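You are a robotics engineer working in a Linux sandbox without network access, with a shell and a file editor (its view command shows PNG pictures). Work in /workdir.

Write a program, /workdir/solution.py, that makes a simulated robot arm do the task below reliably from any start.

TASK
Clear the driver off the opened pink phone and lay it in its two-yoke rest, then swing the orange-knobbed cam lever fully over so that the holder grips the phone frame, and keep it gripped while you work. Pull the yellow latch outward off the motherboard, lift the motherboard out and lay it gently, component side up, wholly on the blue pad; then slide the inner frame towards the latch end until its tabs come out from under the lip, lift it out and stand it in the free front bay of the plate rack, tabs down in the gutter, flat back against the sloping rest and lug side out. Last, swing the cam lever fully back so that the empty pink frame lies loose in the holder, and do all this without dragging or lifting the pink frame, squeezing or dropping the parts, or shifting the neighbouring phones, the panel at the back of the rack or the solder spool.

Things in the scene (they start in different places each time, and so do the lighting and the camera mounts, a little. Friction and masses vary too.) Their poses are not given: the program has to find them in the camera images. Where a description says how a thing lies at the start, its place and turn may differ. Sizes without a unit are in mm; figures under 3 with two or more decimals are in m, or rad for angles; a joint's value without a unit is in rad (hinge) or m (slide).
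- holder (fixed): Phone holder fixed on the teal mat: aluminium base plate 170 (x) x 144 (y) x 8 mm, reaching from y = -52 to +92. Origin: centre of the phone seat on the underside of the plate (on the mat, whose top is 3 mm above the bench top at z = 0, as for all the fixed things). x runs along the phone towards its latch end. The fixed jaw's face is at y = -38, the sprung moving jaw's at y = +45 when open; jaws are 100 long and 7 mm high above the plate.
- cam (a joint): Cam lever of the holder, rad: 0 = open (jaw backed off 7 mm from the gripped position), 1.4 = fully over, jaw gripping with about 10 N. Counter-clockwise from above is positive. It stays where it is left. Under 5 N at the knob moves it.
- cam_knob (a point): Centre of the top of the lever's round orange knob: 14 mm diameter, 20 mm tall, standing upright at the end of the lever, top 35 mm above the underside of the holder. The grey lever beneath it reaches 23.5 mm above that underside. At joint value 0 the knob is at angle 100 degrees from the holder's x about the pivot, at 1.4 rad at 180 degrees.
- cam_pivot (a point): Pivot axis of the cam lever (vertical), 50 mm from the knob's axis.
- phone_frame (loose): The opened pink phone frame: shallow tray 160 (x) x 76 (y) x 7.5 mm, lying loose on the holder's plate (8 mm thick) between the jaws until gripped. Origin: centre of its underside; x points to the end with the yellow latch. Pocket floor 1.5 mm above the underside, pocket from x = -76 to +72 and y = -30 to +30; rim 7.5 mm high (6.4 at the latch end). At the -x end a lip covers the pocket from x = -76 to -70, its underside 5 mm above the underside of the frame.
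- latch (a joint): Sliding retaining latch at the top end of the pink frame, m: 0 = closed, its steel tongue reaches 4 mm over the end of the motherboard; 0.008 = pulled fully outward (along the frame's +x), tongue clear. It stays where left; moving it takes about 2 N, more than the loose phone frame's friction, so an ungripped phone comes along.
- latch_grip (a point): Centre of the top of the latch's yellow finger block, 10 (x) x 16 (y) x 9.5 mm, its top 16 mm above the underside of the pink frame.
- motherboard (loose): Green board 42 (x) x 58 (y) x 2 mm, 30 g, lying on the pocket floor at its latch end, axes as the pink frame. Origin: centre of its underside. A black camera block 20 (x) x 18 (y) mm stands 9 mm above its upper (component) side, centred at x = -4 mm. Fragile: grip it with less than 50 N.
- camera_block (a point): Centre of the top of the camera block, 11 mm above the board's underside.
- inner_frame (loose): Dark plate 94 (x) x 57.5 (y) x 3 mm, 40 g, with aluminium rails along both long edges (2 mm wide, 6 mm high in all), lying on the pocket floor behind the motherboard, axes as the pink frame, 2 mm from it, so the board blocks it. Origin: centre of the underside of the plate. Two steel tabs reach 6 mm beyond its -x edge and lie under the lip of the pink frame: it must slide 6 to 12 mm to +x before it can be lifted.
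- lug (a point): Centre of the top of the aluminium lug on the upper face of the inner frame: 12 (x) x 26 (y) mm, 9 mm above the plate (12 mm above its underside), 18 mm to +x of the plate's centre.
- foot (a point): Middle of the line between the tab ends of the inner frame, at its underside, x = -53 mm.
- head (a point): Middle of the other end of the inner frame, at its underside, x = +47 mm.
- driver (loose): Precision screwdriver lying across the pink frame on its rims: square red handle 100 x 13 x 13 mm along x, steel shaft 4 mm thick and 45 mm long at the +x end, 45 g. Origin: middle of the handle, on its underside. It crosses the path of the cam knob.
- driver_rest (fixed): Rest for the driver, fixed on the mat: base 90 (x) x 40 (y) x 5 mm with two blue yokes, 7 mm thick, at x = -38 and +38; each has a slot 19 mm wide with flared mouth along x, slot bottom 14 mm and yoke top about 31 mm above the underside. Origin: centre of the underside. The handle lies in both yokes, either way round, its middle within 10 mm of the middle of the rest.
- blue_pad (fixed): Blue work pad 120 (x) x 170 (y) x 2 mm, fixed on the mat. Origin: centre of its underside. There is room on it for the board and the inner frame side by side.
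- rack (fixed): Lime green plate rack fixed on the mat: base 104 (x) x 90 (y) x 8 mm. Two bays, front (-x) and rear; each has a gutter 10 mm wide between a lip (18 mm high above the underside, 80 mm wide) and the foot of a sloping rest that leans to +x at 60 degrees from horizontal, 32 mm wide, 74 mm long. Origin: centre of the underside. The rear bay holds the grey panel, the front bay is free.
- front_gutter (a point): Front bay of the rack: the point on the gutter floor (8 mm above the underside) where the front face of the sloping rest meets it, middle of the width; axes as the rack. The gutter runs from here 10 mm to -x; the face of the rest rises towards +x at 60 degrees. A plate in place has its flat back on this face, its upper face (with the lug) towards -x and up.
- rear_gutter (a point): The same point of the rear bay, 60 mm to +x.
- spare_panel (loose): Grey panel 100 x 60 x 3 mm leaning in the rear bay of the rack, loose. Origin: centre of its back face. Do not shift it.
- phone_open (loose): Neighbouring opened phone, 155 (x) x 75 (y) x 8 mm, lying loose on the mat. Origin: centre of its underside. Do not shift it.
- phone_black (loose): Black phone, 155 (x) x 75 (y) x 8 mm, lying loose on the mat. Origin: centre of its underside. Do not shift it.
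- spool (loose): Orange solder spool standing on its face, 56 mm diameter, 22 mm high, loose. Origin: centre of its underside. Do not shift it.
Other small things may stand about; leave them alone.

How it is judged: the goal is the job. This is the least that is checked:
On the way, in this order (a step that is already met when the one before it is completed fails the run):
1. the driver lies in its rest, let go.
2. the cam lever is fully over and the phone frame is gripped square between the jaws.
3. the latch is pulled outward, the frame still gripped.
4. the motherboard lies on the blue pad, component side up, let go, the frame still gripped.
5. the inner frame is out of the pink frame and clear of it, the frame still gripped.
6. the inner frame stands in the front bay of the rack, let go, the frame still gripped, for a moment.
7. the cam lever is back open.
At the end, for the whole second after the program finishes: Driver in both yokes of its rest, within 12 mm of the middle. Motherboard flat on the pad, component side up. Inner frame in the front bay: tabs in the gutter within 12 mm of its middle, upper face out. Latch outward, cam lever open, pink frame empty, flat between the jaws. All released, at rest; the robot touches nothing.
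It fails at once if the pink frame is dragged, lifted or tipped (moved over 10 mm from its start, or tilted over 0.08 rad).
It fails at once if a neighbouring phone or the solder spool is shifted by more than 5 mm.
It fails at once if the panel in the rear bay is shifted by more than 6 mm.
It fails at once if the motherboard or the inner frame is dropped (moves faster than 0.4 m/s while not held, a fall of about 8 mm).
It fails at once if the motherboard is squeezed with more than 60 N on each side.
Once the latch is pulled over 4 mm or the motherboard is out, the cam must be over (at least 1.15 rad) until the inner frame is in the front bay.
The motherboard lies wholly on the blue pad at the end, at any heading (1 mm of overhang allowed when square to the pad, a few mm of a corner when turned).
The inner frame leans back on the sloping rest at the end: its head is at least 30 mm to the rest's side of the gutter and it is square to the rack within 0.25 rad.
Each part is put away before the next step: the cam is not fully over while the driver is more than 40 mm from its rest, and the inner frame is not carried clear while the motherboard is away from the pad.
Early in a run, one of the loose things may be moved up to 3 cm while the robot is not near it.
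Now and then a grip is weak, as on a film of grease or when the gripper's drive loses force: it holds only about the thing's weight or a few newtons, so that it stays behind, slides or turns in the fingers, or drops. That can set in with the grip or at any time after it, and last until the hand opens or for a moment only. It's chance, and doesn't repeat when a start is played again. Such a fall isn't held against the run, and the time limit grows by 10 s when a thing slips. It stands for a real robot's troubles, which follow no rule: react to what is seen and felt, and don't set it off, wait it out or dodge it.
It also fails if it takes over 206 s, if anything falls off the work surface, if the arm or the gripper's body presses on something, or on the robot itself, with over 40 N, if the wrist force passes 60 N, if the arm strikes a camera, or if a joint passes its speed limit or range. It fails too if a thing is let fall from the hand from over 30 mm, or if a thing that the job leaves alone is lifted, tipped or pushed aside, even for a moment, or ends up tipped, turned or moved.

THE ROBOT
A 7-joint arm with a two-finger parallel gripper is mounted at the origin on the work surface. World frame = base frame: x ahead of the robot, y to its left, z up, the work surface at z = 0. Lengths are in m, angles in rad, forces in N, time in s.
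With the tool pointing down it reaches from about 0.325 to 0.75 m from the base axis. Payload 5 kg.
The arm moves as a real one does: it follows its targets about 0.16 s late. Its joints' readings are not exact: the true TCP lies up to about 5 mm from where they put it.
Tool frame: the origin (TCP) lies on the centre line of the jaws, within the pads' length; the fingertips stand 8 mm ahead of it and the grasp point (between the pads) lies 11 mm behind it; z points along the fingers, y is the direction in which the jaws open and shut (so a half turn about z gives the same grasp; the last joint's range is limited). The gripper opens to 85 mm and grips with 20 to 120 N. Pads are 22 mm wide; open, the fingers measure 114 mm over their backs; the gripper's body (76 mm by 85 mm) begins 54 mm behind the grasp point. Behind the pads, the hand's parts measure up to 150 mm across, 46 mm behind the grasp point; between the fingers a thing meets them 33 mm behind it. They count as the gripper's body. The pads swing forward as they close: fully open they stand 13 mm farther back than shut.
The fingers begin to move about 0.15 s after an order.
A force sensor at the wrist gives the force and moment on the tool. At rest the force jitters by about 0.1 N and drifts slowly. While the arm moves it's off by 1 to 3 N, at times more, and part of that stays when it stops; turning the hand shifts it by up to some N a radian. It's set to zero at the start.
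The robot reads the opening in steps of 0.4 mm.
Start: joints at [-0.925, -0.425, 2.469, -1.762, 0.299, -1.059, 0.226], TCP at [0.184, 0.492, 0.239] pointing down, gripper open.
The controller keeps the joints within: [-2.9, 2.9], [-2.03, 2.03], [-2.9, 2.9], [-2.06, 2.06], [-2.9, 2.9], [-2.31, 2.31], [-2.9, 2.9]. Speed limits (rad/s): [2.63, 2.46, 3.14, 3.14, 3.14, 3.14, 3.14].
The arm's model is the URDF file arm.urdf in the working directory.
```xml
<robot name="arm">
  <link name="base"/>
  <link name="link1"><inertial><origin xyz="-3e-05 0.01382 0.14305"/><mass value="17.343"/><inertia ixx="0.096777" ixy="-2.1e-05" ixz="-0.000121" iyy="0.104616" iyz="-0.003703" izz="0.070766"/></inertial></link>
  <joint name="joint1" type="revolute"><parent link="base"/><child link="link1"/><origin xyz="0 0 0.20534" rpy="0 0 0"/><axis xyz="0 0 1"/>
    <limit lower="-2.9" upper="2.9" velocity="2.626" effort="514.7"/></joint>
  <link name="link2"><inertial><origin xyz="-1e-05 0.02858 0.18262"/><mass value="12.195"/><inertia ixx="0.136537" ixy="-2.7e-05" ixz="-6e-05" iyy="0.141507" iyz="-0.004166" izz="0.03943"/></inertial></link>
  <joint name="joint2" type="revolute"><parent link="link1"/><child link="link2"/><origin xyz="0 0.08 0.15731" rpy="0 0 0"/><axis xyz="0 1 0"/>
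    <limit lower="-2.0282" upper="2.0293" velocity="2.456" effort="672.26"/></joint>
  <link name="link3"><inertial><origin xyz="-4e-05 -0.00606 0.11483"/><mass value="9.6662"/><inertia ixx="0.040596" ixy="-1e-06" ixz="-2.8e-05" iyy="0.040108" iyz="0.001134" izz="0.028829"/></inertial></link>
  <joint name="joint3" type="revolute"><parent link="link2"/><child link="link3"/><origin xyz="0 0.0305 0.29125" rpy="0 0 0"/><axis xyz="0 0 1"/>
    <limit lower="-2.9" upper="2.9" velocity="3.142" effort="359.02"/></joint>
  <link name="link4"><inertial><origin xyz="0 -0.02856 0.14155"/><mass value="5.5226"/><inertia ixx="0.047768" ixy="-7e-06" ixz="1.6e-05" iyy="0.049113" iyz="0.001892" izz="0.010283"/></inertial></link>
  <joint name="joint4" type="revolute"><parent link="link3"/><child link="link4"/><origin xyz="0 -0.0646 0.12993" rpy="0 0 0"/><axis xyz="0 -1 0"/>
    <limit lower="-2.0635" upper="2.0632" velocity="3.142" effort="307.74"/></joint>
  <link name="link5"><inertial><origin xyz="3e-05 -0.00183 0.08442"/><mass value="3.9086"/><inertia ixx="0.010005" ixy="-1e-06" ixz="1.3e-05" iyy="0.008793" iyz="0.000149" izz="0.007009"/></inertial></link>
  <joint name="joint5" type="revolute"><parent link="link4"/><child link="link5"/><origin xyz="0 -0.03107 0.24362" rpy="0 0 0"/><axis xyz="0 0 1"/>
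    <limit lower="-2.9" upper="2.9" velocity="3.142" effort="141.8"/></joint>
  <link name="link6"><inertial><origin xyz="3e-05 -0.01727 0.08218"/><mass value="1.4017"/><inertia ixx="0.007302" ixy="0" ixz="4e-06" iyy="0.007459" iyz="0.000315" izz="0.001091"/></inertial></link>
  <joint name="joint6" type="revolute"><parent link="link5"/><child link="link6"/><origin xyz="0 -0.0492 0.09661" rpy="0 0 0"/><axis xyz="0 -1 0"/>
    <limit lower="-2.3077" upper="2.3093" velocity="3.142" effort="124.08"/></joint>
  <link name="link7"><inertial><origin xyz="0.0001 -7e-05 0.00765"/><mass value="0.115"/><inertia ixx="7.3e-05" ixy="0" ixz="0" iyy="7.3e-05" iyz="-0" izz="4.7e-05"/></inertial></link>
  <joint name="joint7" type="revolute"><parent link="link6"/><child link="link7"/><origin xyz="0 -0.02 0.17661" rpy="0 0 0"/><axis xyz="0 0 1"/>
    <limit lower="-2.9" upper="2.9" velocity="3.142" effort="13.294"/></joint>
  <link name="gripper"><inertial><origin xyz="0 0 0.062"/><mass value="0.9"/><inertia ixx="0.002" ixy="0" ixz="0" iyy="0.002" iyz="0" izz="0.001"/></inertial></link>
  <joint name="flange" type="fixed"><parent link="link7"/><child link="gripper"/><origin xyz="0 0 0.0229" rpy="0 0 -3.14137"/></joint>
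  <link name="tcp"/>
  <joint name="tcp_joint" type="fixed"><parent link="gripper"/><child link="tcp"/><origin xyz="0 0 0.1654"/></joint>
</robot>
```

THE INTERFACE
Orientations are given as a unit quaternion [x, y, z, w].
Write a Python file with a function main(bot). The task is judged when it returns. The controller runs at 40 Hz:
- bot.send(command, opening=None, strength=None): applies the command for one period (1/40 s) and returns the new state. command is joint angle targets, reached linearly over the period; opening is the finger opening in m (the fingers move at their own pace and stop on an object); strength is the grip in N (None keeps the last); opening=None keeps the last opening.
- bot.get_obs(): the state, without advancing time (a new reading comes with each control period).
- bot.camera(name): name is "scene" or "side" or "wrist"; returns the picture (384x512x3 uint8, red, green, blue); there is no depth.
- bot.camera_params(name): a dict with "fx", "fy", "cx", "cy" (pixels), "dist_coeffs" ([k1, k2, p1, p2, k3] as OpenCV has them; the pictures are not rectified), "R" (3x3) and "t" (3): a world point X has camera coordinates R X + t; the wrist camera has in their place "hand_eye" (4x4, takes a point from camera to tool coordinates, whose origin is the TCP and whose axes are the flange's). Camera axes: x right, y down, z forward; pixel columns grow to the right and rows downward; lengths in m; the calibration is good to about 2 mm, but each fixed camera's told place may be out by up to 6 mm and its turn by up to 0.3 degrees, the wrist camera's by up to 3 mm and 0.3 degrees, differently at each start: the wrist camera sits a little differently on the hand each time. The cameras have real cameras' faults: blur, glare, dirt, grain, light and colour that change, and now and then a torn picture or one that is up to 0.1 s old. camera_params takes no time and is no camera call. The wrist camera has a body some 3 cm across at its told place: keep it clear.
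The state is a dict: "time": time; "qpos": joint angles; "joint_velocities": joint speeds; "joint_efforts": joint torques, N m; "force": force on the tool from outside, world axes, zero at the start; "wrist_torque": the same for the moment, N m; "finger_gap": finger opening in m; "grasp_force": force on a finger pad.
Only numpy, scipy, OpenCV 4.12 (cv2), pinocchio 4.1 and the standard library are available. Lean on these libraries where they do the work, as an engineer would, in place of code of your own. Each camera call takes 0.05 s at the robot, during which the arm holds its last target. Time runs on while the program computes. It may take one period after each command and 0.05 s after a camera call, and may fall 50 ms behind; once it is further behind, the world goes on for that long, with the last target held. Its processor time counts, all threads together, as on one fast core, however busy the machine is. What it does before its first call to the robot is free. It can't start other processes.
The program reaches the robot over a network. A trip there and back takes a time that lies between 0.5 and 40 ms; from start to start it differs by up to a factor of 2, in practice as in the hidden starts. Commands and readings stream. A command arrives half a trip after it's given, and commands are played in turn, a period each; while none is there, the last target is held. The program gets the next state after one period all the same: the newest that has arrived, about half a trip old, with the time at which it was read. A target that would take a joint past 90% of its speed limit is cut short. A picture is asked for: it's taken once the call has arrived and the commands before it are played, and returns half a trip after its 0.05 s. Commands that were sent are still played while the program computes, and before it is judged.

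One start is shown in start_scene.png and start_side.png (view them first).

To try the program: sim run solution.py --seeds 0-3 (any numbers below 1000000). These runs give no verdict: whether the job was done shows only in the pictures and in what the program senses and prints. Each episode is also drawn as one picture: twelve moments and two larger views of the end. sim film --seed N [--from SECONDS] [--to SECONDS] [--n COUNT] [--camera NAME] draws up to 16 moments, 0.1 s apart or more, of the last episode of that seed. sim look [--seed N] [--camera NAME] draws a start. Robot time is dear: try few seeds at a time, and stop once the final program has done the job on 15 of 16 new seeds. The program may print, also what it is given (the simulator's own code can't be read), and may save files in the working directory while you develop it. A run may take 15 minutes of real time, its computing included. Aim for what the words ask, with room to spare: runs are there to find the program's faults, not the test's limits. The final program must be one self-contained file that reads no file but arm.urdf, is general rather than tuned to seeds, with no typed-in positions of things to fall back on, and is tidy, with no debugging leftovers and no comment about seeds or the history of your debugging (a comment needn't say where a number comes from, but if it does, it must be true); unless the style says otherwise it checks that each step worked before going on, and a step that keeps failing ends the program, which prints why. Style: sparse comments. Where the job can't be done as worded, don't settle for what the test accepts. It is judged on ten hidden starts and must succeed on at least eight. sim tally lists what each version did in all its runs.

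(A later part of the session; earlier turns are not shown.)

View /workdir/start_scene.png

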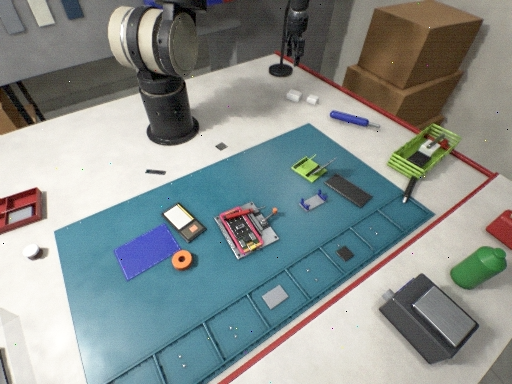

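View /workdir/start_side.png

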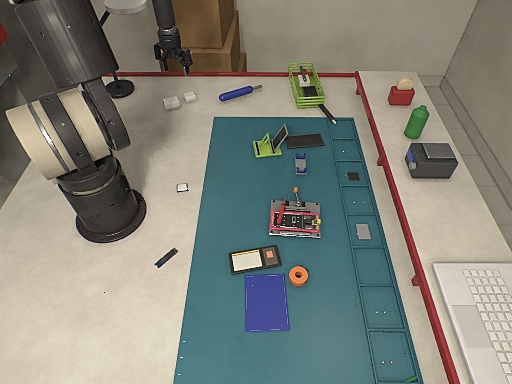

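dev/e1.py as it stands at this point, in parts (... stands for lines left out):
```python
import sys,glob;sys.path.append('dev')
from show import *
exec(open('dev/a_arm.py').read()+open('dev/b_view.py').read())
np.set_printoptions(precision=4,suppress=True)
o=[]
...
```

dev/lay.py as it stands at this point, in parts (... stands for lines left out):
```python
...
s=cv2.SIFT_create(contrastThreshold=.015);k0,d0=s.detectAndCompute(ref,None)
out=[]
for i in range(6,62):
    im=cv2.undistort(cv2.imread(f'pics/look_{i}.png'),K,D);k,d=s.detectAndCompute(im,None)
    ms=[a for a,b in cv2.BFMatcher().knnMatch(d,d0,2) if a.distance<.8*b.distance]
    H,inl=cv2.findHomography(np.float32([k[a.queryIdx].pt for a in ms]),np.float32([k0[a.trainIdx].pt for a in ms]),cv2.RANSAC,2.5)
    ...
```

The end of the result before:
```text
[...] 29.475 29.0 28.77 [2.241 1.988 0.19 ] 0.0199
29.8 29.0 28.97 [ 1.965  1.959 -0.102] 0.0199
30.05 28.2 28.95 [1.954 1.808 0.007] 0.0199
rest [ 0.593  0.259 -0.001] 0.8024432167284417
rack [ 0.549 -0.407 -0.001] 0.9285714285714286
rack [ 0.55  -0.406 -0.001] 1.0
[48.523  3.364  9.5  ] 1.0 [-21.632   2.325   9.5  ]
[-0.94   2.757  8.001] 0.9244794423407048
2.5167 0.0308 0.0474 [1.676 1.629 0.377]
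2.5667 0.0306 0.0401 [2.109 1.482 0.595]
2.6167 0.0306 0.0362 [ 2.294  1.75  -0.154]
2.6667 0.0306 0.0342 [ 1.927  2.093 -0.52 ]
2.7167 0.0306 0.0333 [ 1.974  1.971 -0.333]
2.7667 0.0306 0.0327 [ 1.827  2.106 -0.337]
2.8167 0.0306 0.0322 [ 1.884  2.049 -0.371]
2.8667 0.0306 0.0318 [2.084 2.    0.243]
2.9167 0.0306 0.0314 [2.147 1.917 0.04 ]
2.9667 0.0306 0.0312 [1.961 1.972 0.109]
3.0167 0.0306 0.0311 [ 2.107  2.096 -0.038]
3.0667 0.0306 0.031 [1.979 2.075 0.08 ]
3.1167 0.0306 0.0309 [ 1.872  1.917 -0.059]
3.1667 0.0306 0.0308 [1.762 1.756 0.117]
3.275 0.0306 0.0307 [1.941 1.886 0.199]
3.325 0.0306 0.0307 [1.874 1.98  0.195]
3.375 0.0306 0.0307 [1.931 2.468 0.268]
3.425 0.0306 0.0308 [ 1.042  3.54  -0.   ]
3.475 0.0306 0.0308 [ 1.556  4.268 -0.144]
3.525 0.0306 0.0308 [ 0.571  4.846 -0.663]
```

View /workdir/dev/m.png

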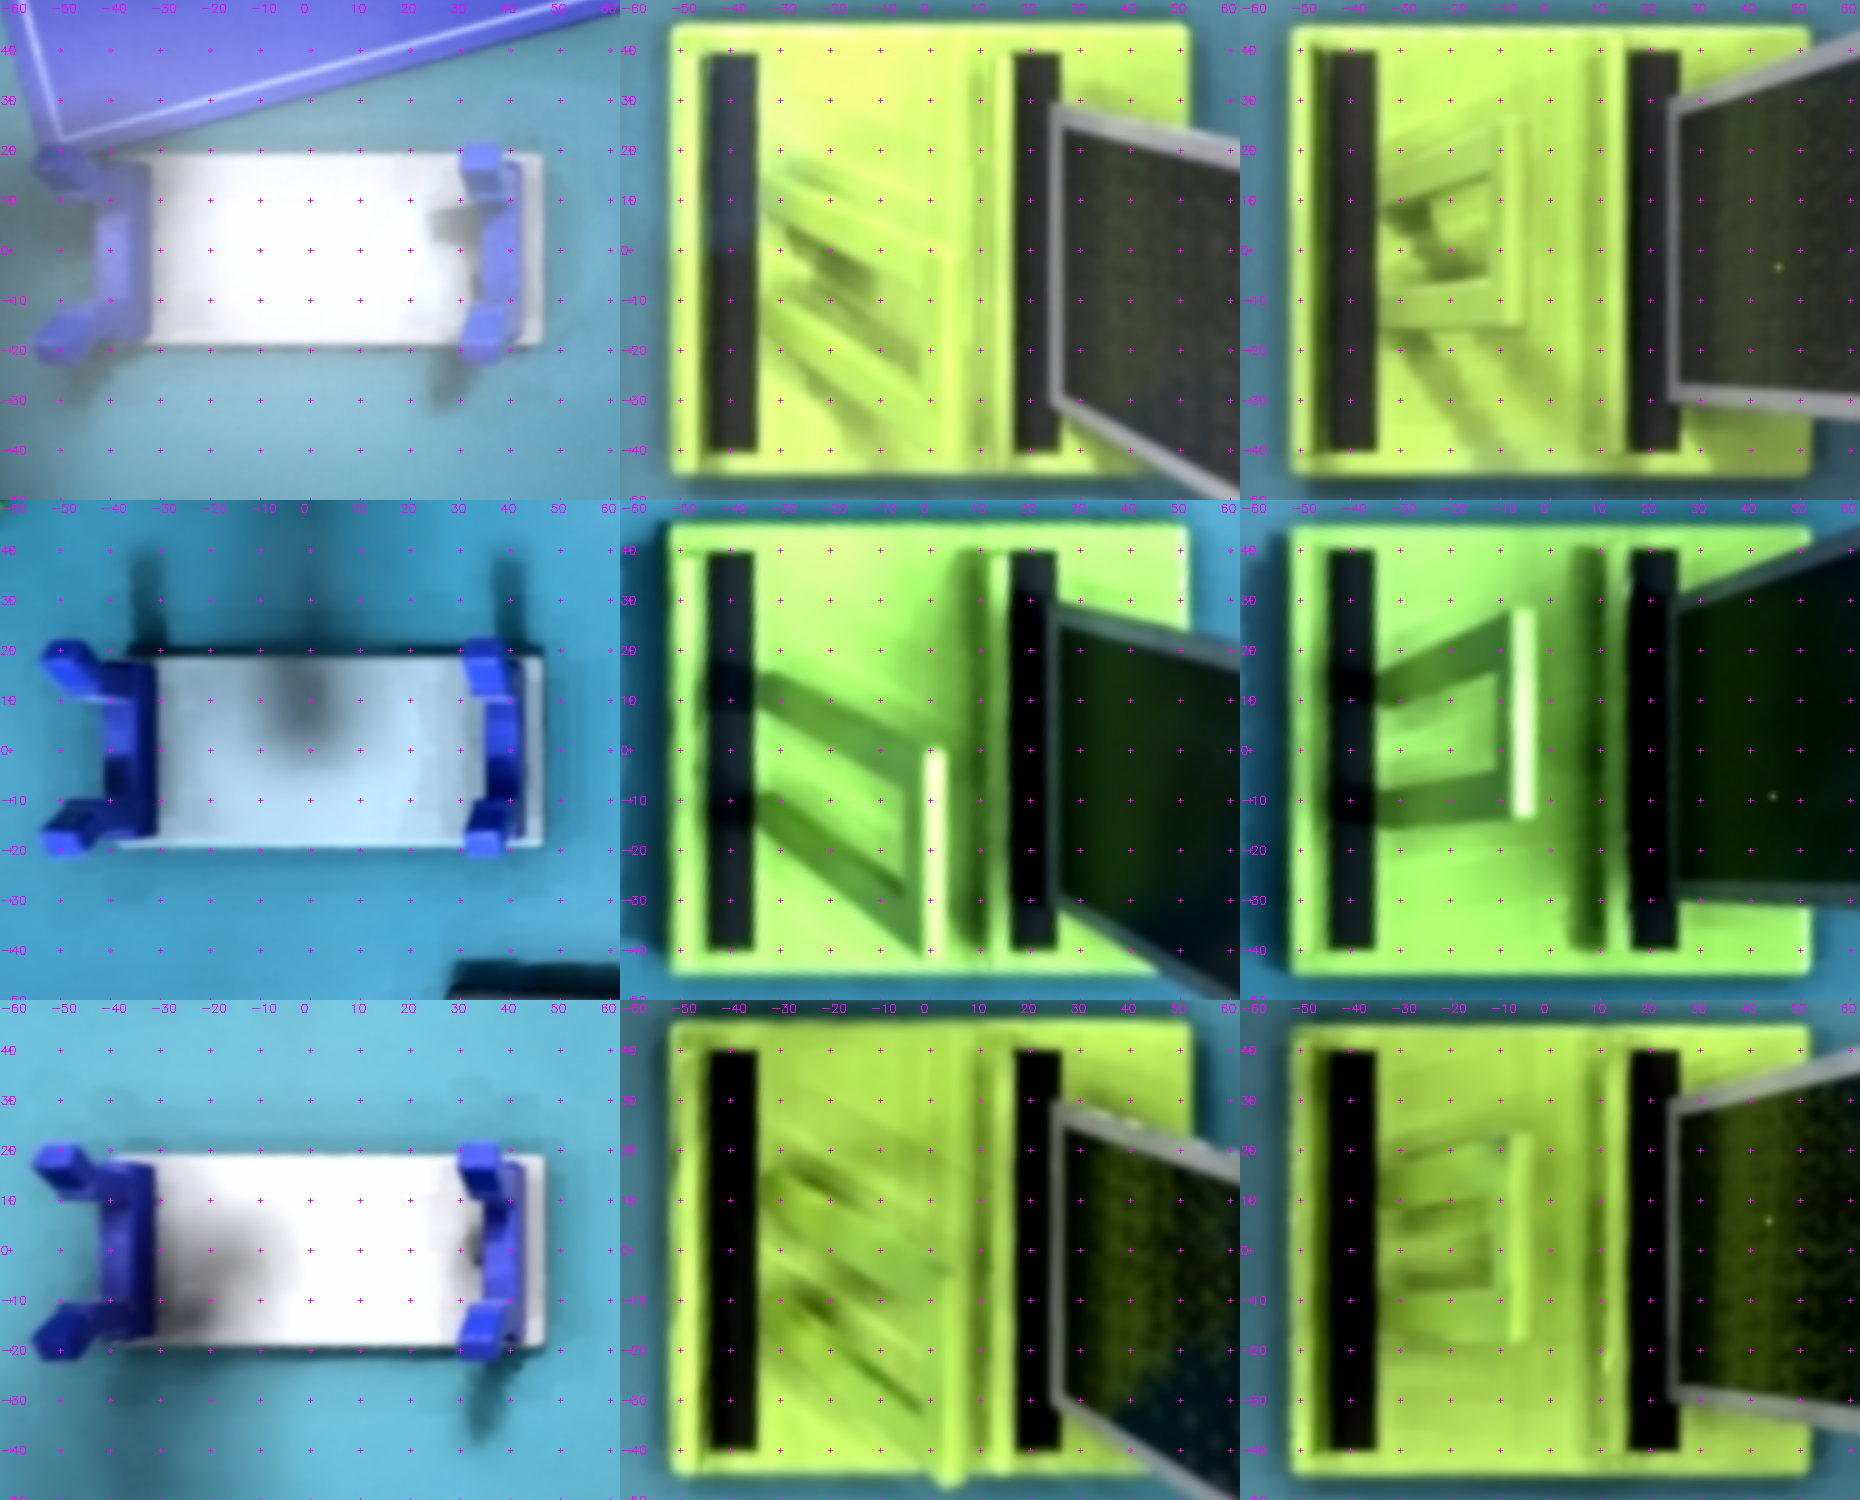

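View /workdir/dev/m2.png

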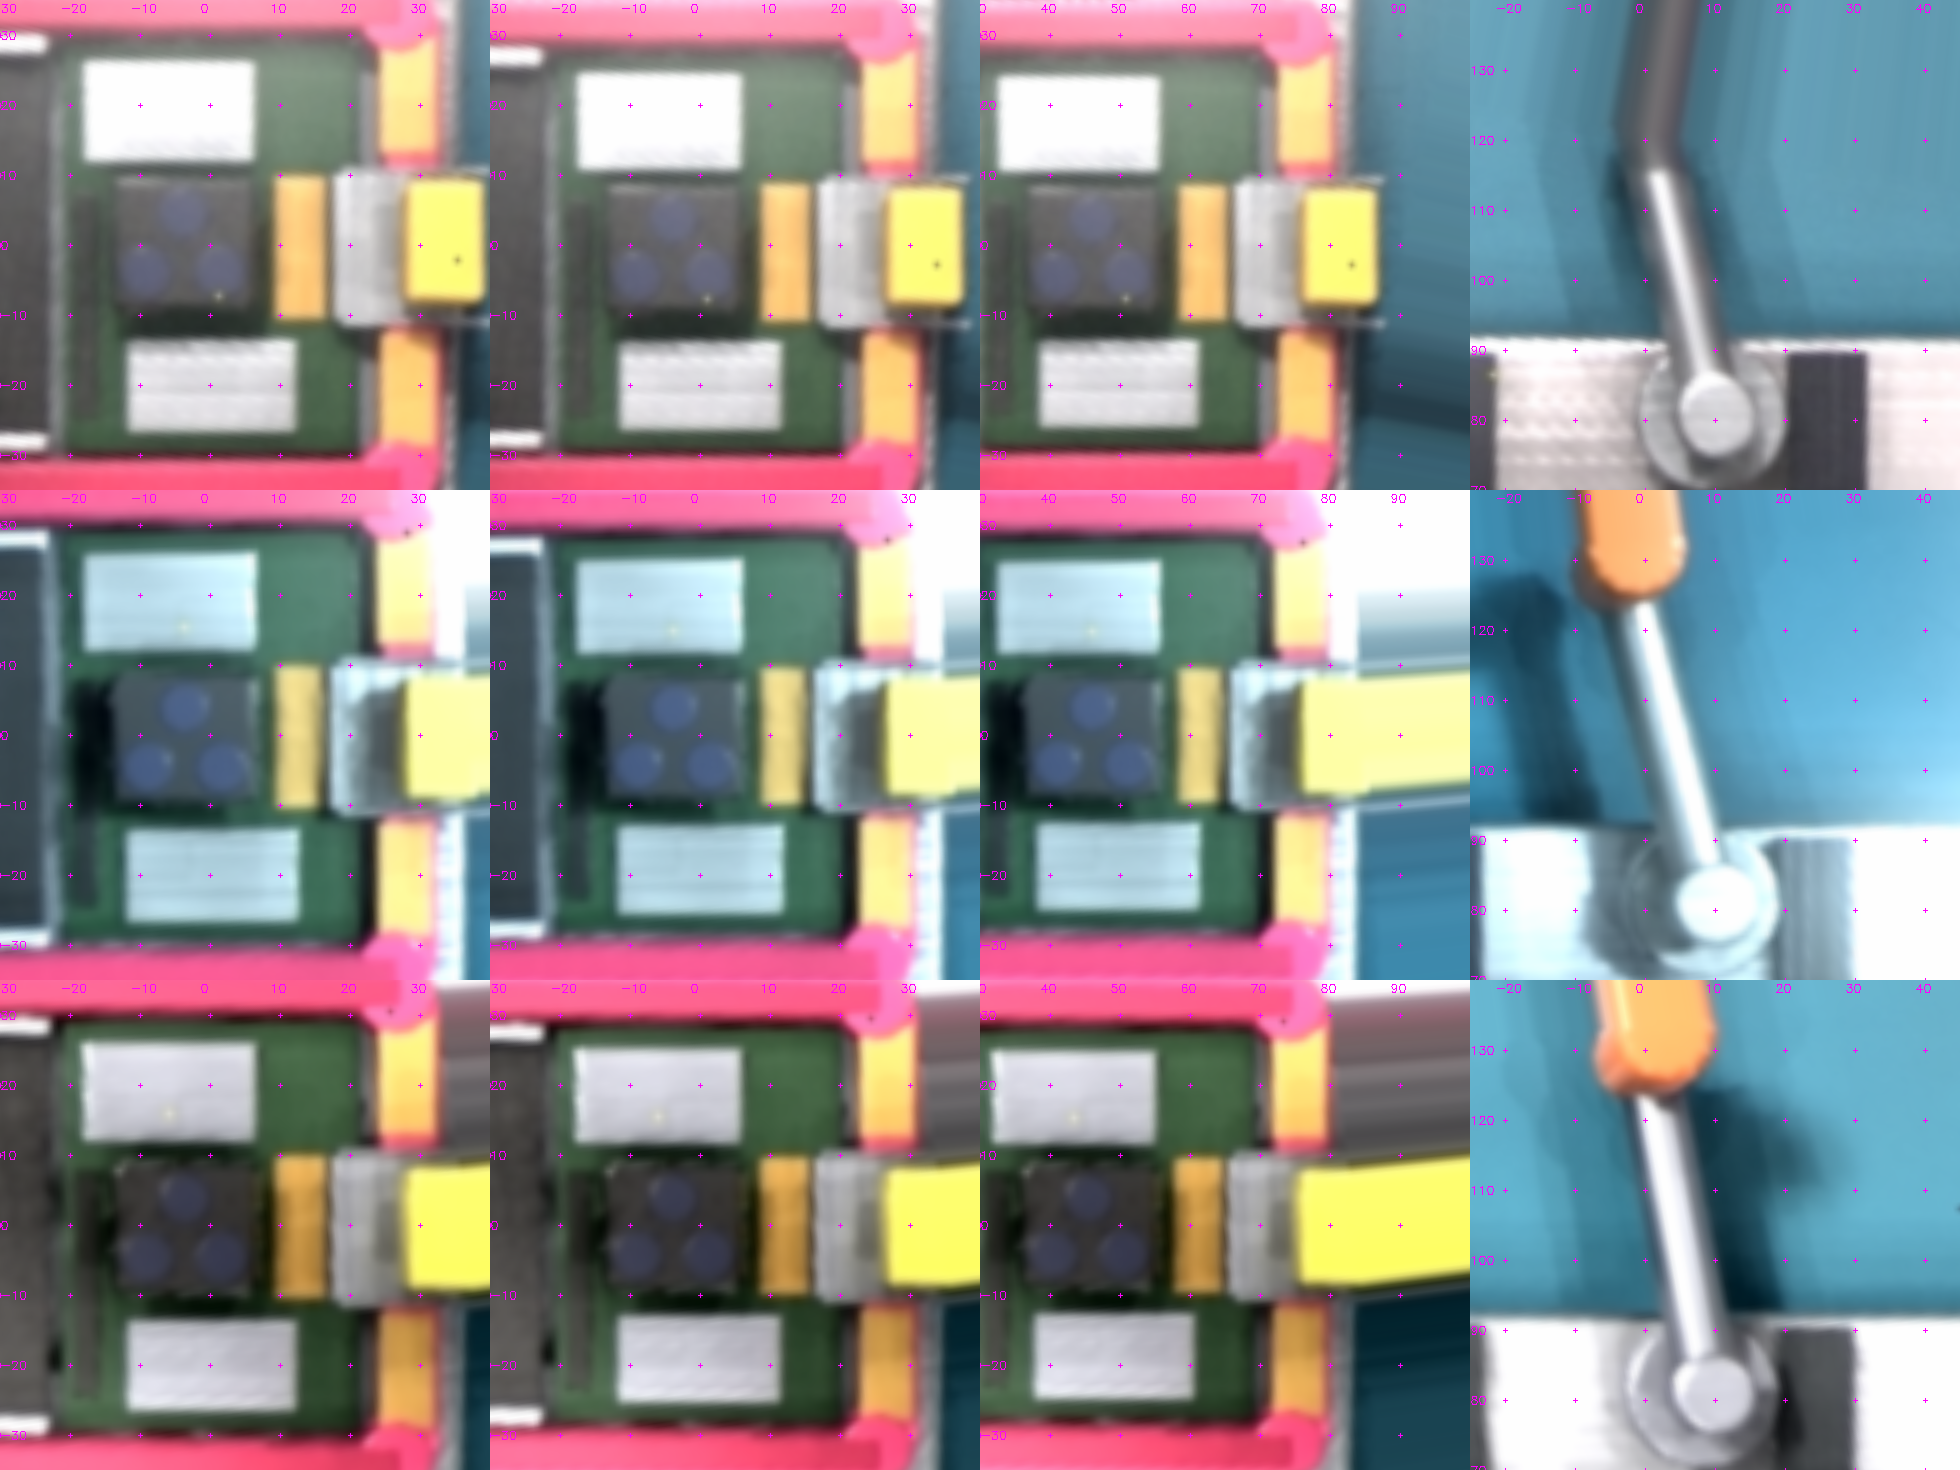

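```bash
cd /workdir; python3 - <<'E'
s=open('dev/a_arm.py').read()
s=s[:s.index('class Arm:')]
s=s.replace('''class Failure(Exception):
    pass
''','''class Failure(Exception):
    """The job cannot go on."""


class Setback(Exception):
    """This try at a step went wrong; the step may be tried again."""
''').replace('from collections import namedtuple','from collections import deque, namedtuple')
s=s.rstrip()+'''

    def follow(self, q, T, steps=8):
        """Joints at the end of a straight move from q to T, or None if it cannot be made."""
        start = self.forward(q)
        for s in np.linspace(0, 1, steps + 1)[1:]:
            q = self.inverse(blend(start, T, s), q)
            if q is None:
                break
        return q

    def posture(self, T):
        """Elbow-up joints for a downward hand, from which it can also reach the bench below."""
        q = Q_READY.copy()
        q[0] = np.arctan2(T[1, 3], T[0, 3])
        q[6] = wrap(q[0] - heading_of(T))
        q = self.inverse(at_height(T, 0.015), q, relax=30)
        return None if q is None else self.follow(q, T, 3)


def tip_reach(gap):
    """How far the fingertips stand ahead of the TCP at this opening."""
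    return (np.sqrt(57.15 ** 2 - (gap / MM / 2 - 5.7) ** 2) - 48.9) * MM


def hand_clearance(T, gap, points):
    """Rough distance from the hand at T, with its camera, to the nearest of the points."""
    x, y, z = apply(inv(T), points).T / MM
    g = gap / MM / 2
    half_x = np.interp(-z, [28, 36, 58, 62, 140, 160], [12, 20, 20, 38, 38, 48])
    half_y = np.interp(-z, [-8, 10, 28, 40, 76, 105, 125], [g + 8, g + 15, g + 17, g + 33, 63 + g / 3, 63 + g / 3, 48])
    outside = np.maximum([np.abs(x) - half_x, np.abs(y) - half_y, z - 8], 0)
    camera = np.linalg.norm([x - 77, y - 8, z + 135], axis=0) - 28
    return min(np.linalg.norm(outside, axis=0).min(), camera.min()) * MM


class Arm:
    def __init__(self, bot, kin):
        self.bot, self.kin = bot, kin
        self.state = bot.get_obs()
        self.q = np.array(self.state["qpos"])
        self.opening, self.strength = 0.085, 20.0
        self.held_width = None
        self.forces = deque([np.array(self.state["force"])] * 20, maxlen=20)

    @property
    def pose(self):
        return self.kin.forward(self.q)

    @property
    def measured(self):
        return self.kin.forward(np.array(self.state["qpos"]))

    @property
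    def gap(self):
        return self.state["finger_gap"]

    def force(self):
        return np.mean(list(self.forces)[-2:], axis=0)

    def force_rise(self):
        """Force gained in the last third of a second, which leaves out the sensor's drift."""
        return self.force() - np.mean(list(self.forces)[:12], axis=0)

    def send(self, q):
        self.q = q
        self.state = self.bot.send(q, self.opening, self.strength)
        self.forces.append(np.array(self.state["force"]))
        if self.held_width and self.gap < self.held_width - 4 * MM:
            self.held_width = None
            raise Setback("it slipped out of the fingers")

    def step(self, T):
        q = self.kin.inverse(T, self.q)
        if q is None or np.abs(q - self.q).max() > 2.0 * DT:
            raise Setback("the arm cannot follow the path")
        self.send(q)

    def wait(self, duration):
        for _ in range(round(duration / DT)):
            self.send(self.q)

    def settle(self, tolerance=0.3 * MM):
        calm = 0
        for _ in range(60):
            self.send(self.q)
            distance, angle = separation(self.measured, self.pose)
            calm = calm + 1 if distance + 0.1 * angle < tolerance else 0
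            if calm == 4:
                break

    def swing(self, q, gentle=False, arch=0.0):
        start = self.q
        angle = np.abs(q - start).max() + 2 * arch
        track = [self.kin.forward(joint_path(start, q, s, arch))[:3, 3] for s in np.linspace(0, 1, 7)]
        distance = np.linalg.norm(np.diff(track, axis=0), axis=1).sum()
        rate, acceleration = (0.7, 0.5) if gentle else (1.05, 1.2)
        for s in ease(max(0.3, angle / rate, np.sqrt(angle / rate), np.sqrt(5.8 * distance / acceleration))):
            self.send(joint_path(start, q, s, arch))

    def line(self, T, acceleration=0.3):
        """Straight move, slow enough not to overshoot; backs off if it runs into something."""
        start = self.pose
        distance, angle = separation(start, T)
        trail = deque([self.q], maxlen=12)
        for s in ease(max(0.2, np.sqrt(5.8 * distance / acceleration), 1.5 * np.sqrt(angle), angle / 0.8)):
            self.step(blend(start, T, s))
            trail.append(self.q)
            if self.force_rise() @ (start[:3, 3] - T[:3, 3]) > 14 * distance:
                for q in list(trail)[-3::-3] + [trail[0]]:
                    self.send(q)
                raise Setback("the hand ran into something")

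    def feel(self, path, length, speed=3.0, threshold=3.0):
        """Creep along path(mm travelled) until something resists; returns where, or None."""
        self.settle(0.5 * MM)
        start_force, s = self.force(), 0.0
        while s < length + 0.2 * speed:
            s += speed * DT
            here = path(min(s, length))
            self.step(here)
            ahead = (path(min(s, length) + 1)[:3, 3] - here[:3, 3]) / MM
            rise, total = -self.force_rise() @ ahead, (start_force - self.force()) @ ahead
            if rise < threshold and total < threshold + 5:
                continue
            s = min(s, length) + (self.measured[:3, 3] - here[:3, 3]) @ ahead / MM - 0.15
            trigger, peak = self.force(), 0.0
            for _ in range(10):
                self.step(path(s))
                peak = max(peak, (trigger - self.force()) @ ahead)
            # The arm runs late, so a real contact goes on building up; sensor noise does not.
            if peak > 1.5 or total >= threshold + 5:
                return s
            self.wait(0.25)
            s += 0.3
        return None

    def touch(self, direction, length, speed=3.0, threshold=3.0):
        start = self.pose
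        return self.feel(lambda s: shift(*(direction * s)) @ start, length, speed, threshold)

    def fingers_still(self):
        self.wait(0.25)
        gaps = deque(maxlen=5)
        for _ in range(80):
            self.send(self.q)
            gaps.append(self.gap)
            if len(gaps) == 5 and np.ptp(gaps) < 0.5 * MM:
                break

    def grip(self, width, strength):
        self.opening, self.strength = 0.0, strength
        self.fingers_still()
        if abs(self.gap - width) > 3 * MM:
            raise Setback(f"the fingers closed to {self.gap / MM:.0f} mm instead of {width / MM:.0f} mm")
        self.held_width = width

    def release(self, opening):
        self.held_width, self.opening = None, opening
        self.fingers_still()


def joint_path(start, end, s, arch=0.0):
    """Straight in the joints, with the shoulder raised by `arch` half way."""
    q = start + s * (end - start)
    q[1] -= arch * 4 * s * (1 - s)
    return q
'''
open('dev/a_arm.py','w').write(s)
s=open('dev/b_view.py').read()
s=s.replace('def disc(x, y, radius, z, colour, count=10):','def disc(x, y, radius, z, colour, count, drop=0.0):').replace('np.sin(a), 0, colour, 0]','np.sin(a), 0, colour, drop * MM]')
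s=s.replace('''(("holder", 18, 345, 20, 14), ("rack", 15, 80, 25, 8), ("pad", 5, 238, 22, 14)):''','''(("holder", 18, 345, 20, 14), ("rack", 15, 80, 25, 8),
                                      ("pad", 5, 238, 22, 14), ("spool", 22, 25, 14, 7)):''')
open('dev/b_view.py','w').write(s)
E
cat > dev/models.py <<'E'

HOLDER = np.vstack([box(-85, 85, -52, 92, 8, METAL, 6)]
                   + [disc(x, y, 4, 9, DARK, 8) for x in (-77, 77) for y in (-44, 84)])
PHONE = np.vstack([edge((-72, -38), (72, -38), 7, RED, 6, 7), edge((72, 38), (-72, 38), 7, RED, 6, 7),
                   edge((68, -30), (-68, -30), 7.5, RED, 6), edge((-68, 30), (68, 30), 7.5, RED, 6),
                   edge((-80, 32), (-80, -32), 7, RED, 4, 7), edge((-70, -28), (-70, 28), 7.5, RED, 4, 2.5),
                   edge((72, 28), (72, 14), 6.4, ORANGE), edge((72, -14), (72, -28), 6.4, ORANGE),
                   edge((80, 14), (80, 28), 6.4, ORANGE), edge((80, -28), (80, -14), 6.4, ORANGE)])
KNOB = disc(0, 0, 7, 35, ORANGE, 24, 18)
LATCH = box(-5, 5, -8, 8, 16, YELLOW, 2, 8)
PAD = box(-60, 60, -85, 85, 2, BLUE, 8)
REST = np.vstack([edge((-33 * s, -20 * s), (33 * s, -20 * s), 5, METAL) for s in (-1, 1)]
                 + [edge((45 * s, -18 * s), (45 * s, 18 * s), 5, METAL, 7) for s in (-1, 1)]
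                 + [edge((x + 3.5 * s, -9 * s), (x + 3.5 * s, 9 * s), 14, BLUE, 3, 9)
                    for x in (-38, 38) for s in (-1, 1)])
RACK = np.vstack([edge((-52, -45), (52, -45), 8, LIME, 5, 8), edge((52, 45), (-52, 45), 8, LIME, 5, 8),
                  edge((-52, 45), (-52, -45), 8, LIME, 4, 8),
                  edge((52, -45), (52, -35), 8, LIME, 3, 8), edge((52, 35), (52, 45), 8, LIME, 3, 8),
                  edge((-34.3, -40), (-34.3, 40), 8, DARK, 4), edge((16, 40), (16, -40), 10, DARK, 6)]
                 + [edge((x + 4 * s, 40 * s), (x - 4 * s, 40 * s), 8, DARK, 3) for x in (-39, 21) for s in (-1, 1)])
DRIVER = np.vstack([edge((-41, -6.5), (35, -6.5), 12, RED, 4, 11), edge((35, 6.5), (-41, 6.5), 12, RED, 4, 11),
                    edge((-42, 5), (-42, -5), 13, RED, 1.5), edge((36, -5), (36, 5), 13, RED, 1.5),
                    box(42.5, 50, -6.3, 6.3, 12.5, RED, 2.5)])
INNER = np.vstack([box(12, 24, -13, 13, 12, BRIGHT, 3), box(15, 21, -8, 8, 12, DARK, 3),
                   edge((-45, 26.75), (45, 26.75), 6, BRIGHT, 6), edge((45, -26.75), (-45, -26.75), 6, BRIGHT, 6)]
                  + [disc(x, y, 1.8, 3.3, BRIGHT, 4) for x in (-38, -14, 33) for y in (-17, 0, 17)])
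BOARD = np.vstack([box(-18, 6, 12, 26, 3.5, BRIGHT, 3), box(-12, 12, -26, -14, 3.5, BRIGHT, 3),
                   box(9.5, 16.5, -10, 10, 3, ORANGE, 3)])
E
cat > dev/e4.py <<'E'
import sys,glob,time;sys.path.append('dev')
from show import *
load(globals())
np.set_printoptions(precision=3,suppress=True,linewidth=160)
o=[];acc={}
for f in sorted(glob.glob('data/t[12]*')):
    P,L=pickle.load(open(f,'rb'))[:2];W=P['wrist'];H=W['hand_eye']
    def V(k,H=H):return View(L[k][1],W,L[k][2]@H,clear_of_hand(W,H,.085))
    for k in (1,2,3):
        v=V(f'holder{k}');T=L[f'holder{k}'][2]
        G,s=v.locate(HOLDER,level([T[0,3],T[1,3],.003],0),50,.4,2,slack=(20,20,5,.005,.005,.3))
        t=time.time();D,s2=v.locate(DRIVER,G@shift(-30,10,15.5)@turn(z=1.57),60,np.pi,1.5);t=time.time()-t
        I,s3=v.locate(INNER,G@shift(-22,3,9.5),8,.1);B,s4=v.locate(BOARD,G@shift(48,3,9.5),8,.1);Ph,s5=v.locate(PHONE,G@shift(0,3,8),8,.1)
        La,s6=v.locate(LATCH,Ph@shift(85),8,0,slack=(20,2,.01,1e-5,1e-5,1e-3))
        print(np.array([s,s2,s3,s4,s5,s6,t]),(inv(G)@D)[:2,3]*1e3,heading_of(inv(G)@D).round(2),*[(inv(Ph)@X)[:2,3].round(4)*1e3 for X in(I,B,La)])
        for n,m,X in(('D',DRIVER,D),('I',INNER,I),('H',HOLDER,G)):
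            e=v.find_edges(m,X,4);acc.setdefault(n,[]).append(np.where(e.weight>.5,e.offset,np.nan))
        if k==2:o+=[ortho(v,D,13,-60,60,-32,32,6),ortho(v,I,3.3,-60,60,-32,32,6)]
for n in acc:print(n,np.nanmedian(acc[n],0).round(1))
sheet(o[:8],2)
E
python3 dev/e4.py 2>&1 | grep -v Warn;  python3 -c "
import cv2,numpy as np
a=[cv2.imread(f'pics/look_{i}.png')[100:384,170:390] for i in range(22,62)]
cv2.imwrite('dev/m2.png',np.vstack([np.hstack(a[i:i+8]) for i in range(0,40,8)]))"
```

View /workdir/dev/m.png

View /workdir/dev/m2.png

```text
[0.746 0.407 0.96  1.    0.953 1.    0.177] [12.816 34.735] 3.13 [-21.7  -0.1] [48.1 -0. ] [79.3 -0. ]
[0.907 0.845 0.95  1.    0.816 0.064 0.191] [-41.867  18.009] 1.41 [-20.4   0. ] [50.   0.1] [82.1 -0.5]
[0.833 0.591 0.948 0.985 0.741 0.575 0.21 ] [-44.685  13.819] -1.69 [-20.   -0.1] [50.5  0.2] [82.6  0.8]
[0.833 0.541 0.928 1.    0.933 1.    0.181] [  0.711 -35.377] -0.01 [-22.9   0.5] [47.9  0.3] [79.5  0.4]
[0.729 0.794 0.916 1.    0.899 1.    0.196] [-47.229  14.132] 1.48 [-21.    0.2] [49.1  0. ] [80.4 -0.3]
[0.772 0.447 0.97  1.    0.884 0.    0.202] [ -4.143 -37.253] -0.0 [-20.9  -0.1] [49.7 -0.3] [77. -8.]
[0.693 0.423 0.979 0.926 0.635 0.822 0.173] [ 20.149 -31.847] -3.13 [-29.    0.1] [40.7  1. ] [72.8  0.5]
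[0.878 0.641 0.953 0.853 0.65  0.821 0.194] [-40.739  18.87 ] 1.53 [-21.6  -0.3] [48.   0.4] [79.  -0.5]
[0.552 0.425 0.897 0.662 0.596 0.174 0.216] [ 15.84  -28.754] -3.13 [-22.9  -0.9] [46.7  0.6] [75.9 -5.2]
[0.796 0.831 0.947 1.    0.928 0.923 0.197] [-45.996  18.974] 1.68 [-21.4   0.2] [48.9 -0. ] [80.3  0.1]
[0.891 0.67  0.953 1.    0.839 1.    0.201] [-45.748  18.304] 1.66 [-20.6   0.4] [49.8  0.2] [81.7  0.1]
[0.826 0.838 0.966 1.    0.848 1.    0.206] [-46.586  17.431] 1.66 [-21.1   0.1] [49.3  0. ] [81.1 -0.6]
[0.689 0.922 0.855 0.985 0.913 0.642 0.187] [-42.549  19.847] 1.77 [-21.2  -0.1] [49.2  0.1] [80.1  0.6]
[0.899 0.853 0.947 1.    0.886 1.    0.193] [-42.495  19.757] 1.76 [-20.8  -0.1] [49.7  0.1] [81.7 -0. ]
[0.694 0.985 0.861 1.    0.927 1.    0.186] [-43.102  19.47 ] 1.77 [-21.3   0. ] [49.5  0.4] [80.7 -0.4]
[0.873 0.912 0.934 1.    0.914 1.    0.172] [-47.76   16.955] 1.75 [-21.9   0.1] [48.2  0.2] [79.8  0.9]
[0.908 0.812 0.962 1.    0.902 0.962 0.194] [-47.761  17.043] 1.73 [-21.    0.3] [49.1 -0. ] [81.2 -0.2]
[0.794 0.956 0.953 1.    0.885 1.    0.185] [-47.96   16.208] 1.74 [-21.1   0.1] [49.1  0.2] [80.6 -0.6]
D [-0.4 -0.5 -0.6 -0.5 -0.6 -0.5 -0.7 -0.7 -0.8 -0.8 -0.6 -1.1 -1.2 -1.8 -1.3 -1.4 -1.5 -1.1 -1.1 -0.3 -0.5 -0.8 -0.7 -0.5 -0.5 -0.1 -0.5 -0.6 -0.4 -0.7 -0.5
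 -0.6 -0.6 -0.5 -0.4 -0.6 -0.9 -0.8 -0.4 -0.1 -0.3  0.   0.1  0.2 -0.1  0.1  0.5  0.7  0.6  0.7  0.5  0.3  0.4  0.7  0.6  0.7  0.2  0.1 -0.3 -1.5 -2.  -1.3
 -1.2 -1.5 -2.5 -1.5 -0.5 -0. ]
I [-0.   0.  -0.  -0.  -0.  -0.2 -0.1 -0.3 -0.4 -0.  -0.1 -0.1 -0.3 -0.5 -0.5 -0.5 -0.4 -0.4 -0.4 -0.3 -0.3 -0.5 -0.2 -0.   0.3  0.1 -0.2 -0.1 -0.  -0.  -0.
 -0.   0.  -0.3 -0.4 -0.4 -0.4 -0.4 -0.4 -0.3 -0.  -0.  -0.5  1.1 -0.4 -0.3 -0.2 -0.1 -0.1 -0.1 -0.1 -0.1 -0.1 -0.  -0.   0.  -0.1  0.  -0.1 -0.1 -0.1 -0.
 -0.1  0.  -0.1 -0.4 -0.1 -0.2 -0.1 -0.1  0.2 -0.3 -0.3  0.3 -0.3 -0.2 -0.4 -0.2 -0.2  0.  -0.4 -0.2  0.4 -0.6 -1.2 -0.1  0.5 -0.4 -1.1 -0.2  0.5  0.1 -1.
 -0.5 -0.  -0.2 -0.1  0.3  0.1  0.1 -0.1  0.   0.2  0.4  0.   0.1]
H [ 0.2  0.2  0.2  0.3  0.2  0.1  0.1  0.  -0.  -0.   0.  -0.1 -0.2 -0.1 -0.1 -0.  -0.1  0.  -0.1 -0.  -0.   0.1  0.1  0.1 -0.6 -0.4 -0.4 -0.4 -0.5 -0.1  0.1
 -0.  -0.   0.4  0.   0.   0.1  0.1  0.1  0.2  0.1 -0.   0.  -0.3  0.1 -0.3 -0.  -0.2 -0.3 -0.2 -0.3 -0.5 -0.1  0.1  0.1  0.1  0.1  0.1  0.  -0.   1.4  0.9
  0.7 -0.5 -0.2 -0.3 -0.1  0.1  0.   0.1  0.1  0.1  0.2  0.2  0.2  0.3 -0.1 -0.  -0.1 -0.   0.1  0.1  0.3  0.1  0.1  0.2  0.1  1.1 -0.4 -1.  -0.2 -0.2 -0.
  0.1  0.2  0.6  0.   0.1 -0.1  0.1  0.   0.3  0.3 -0.   1.6  0.6 -0.9 -1.4 -1.3 -0.3  0.7  1.3  1.8  2.2  0.6  0.1 -0.9 -1.6 -0.8  0.7 -2.  -1.8 -0.9  0.
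  1.8  1.8  0.3 -0.5 -2.  -0.7  0.6  1.5  2.   0.8 -0.6 -1.9]
```

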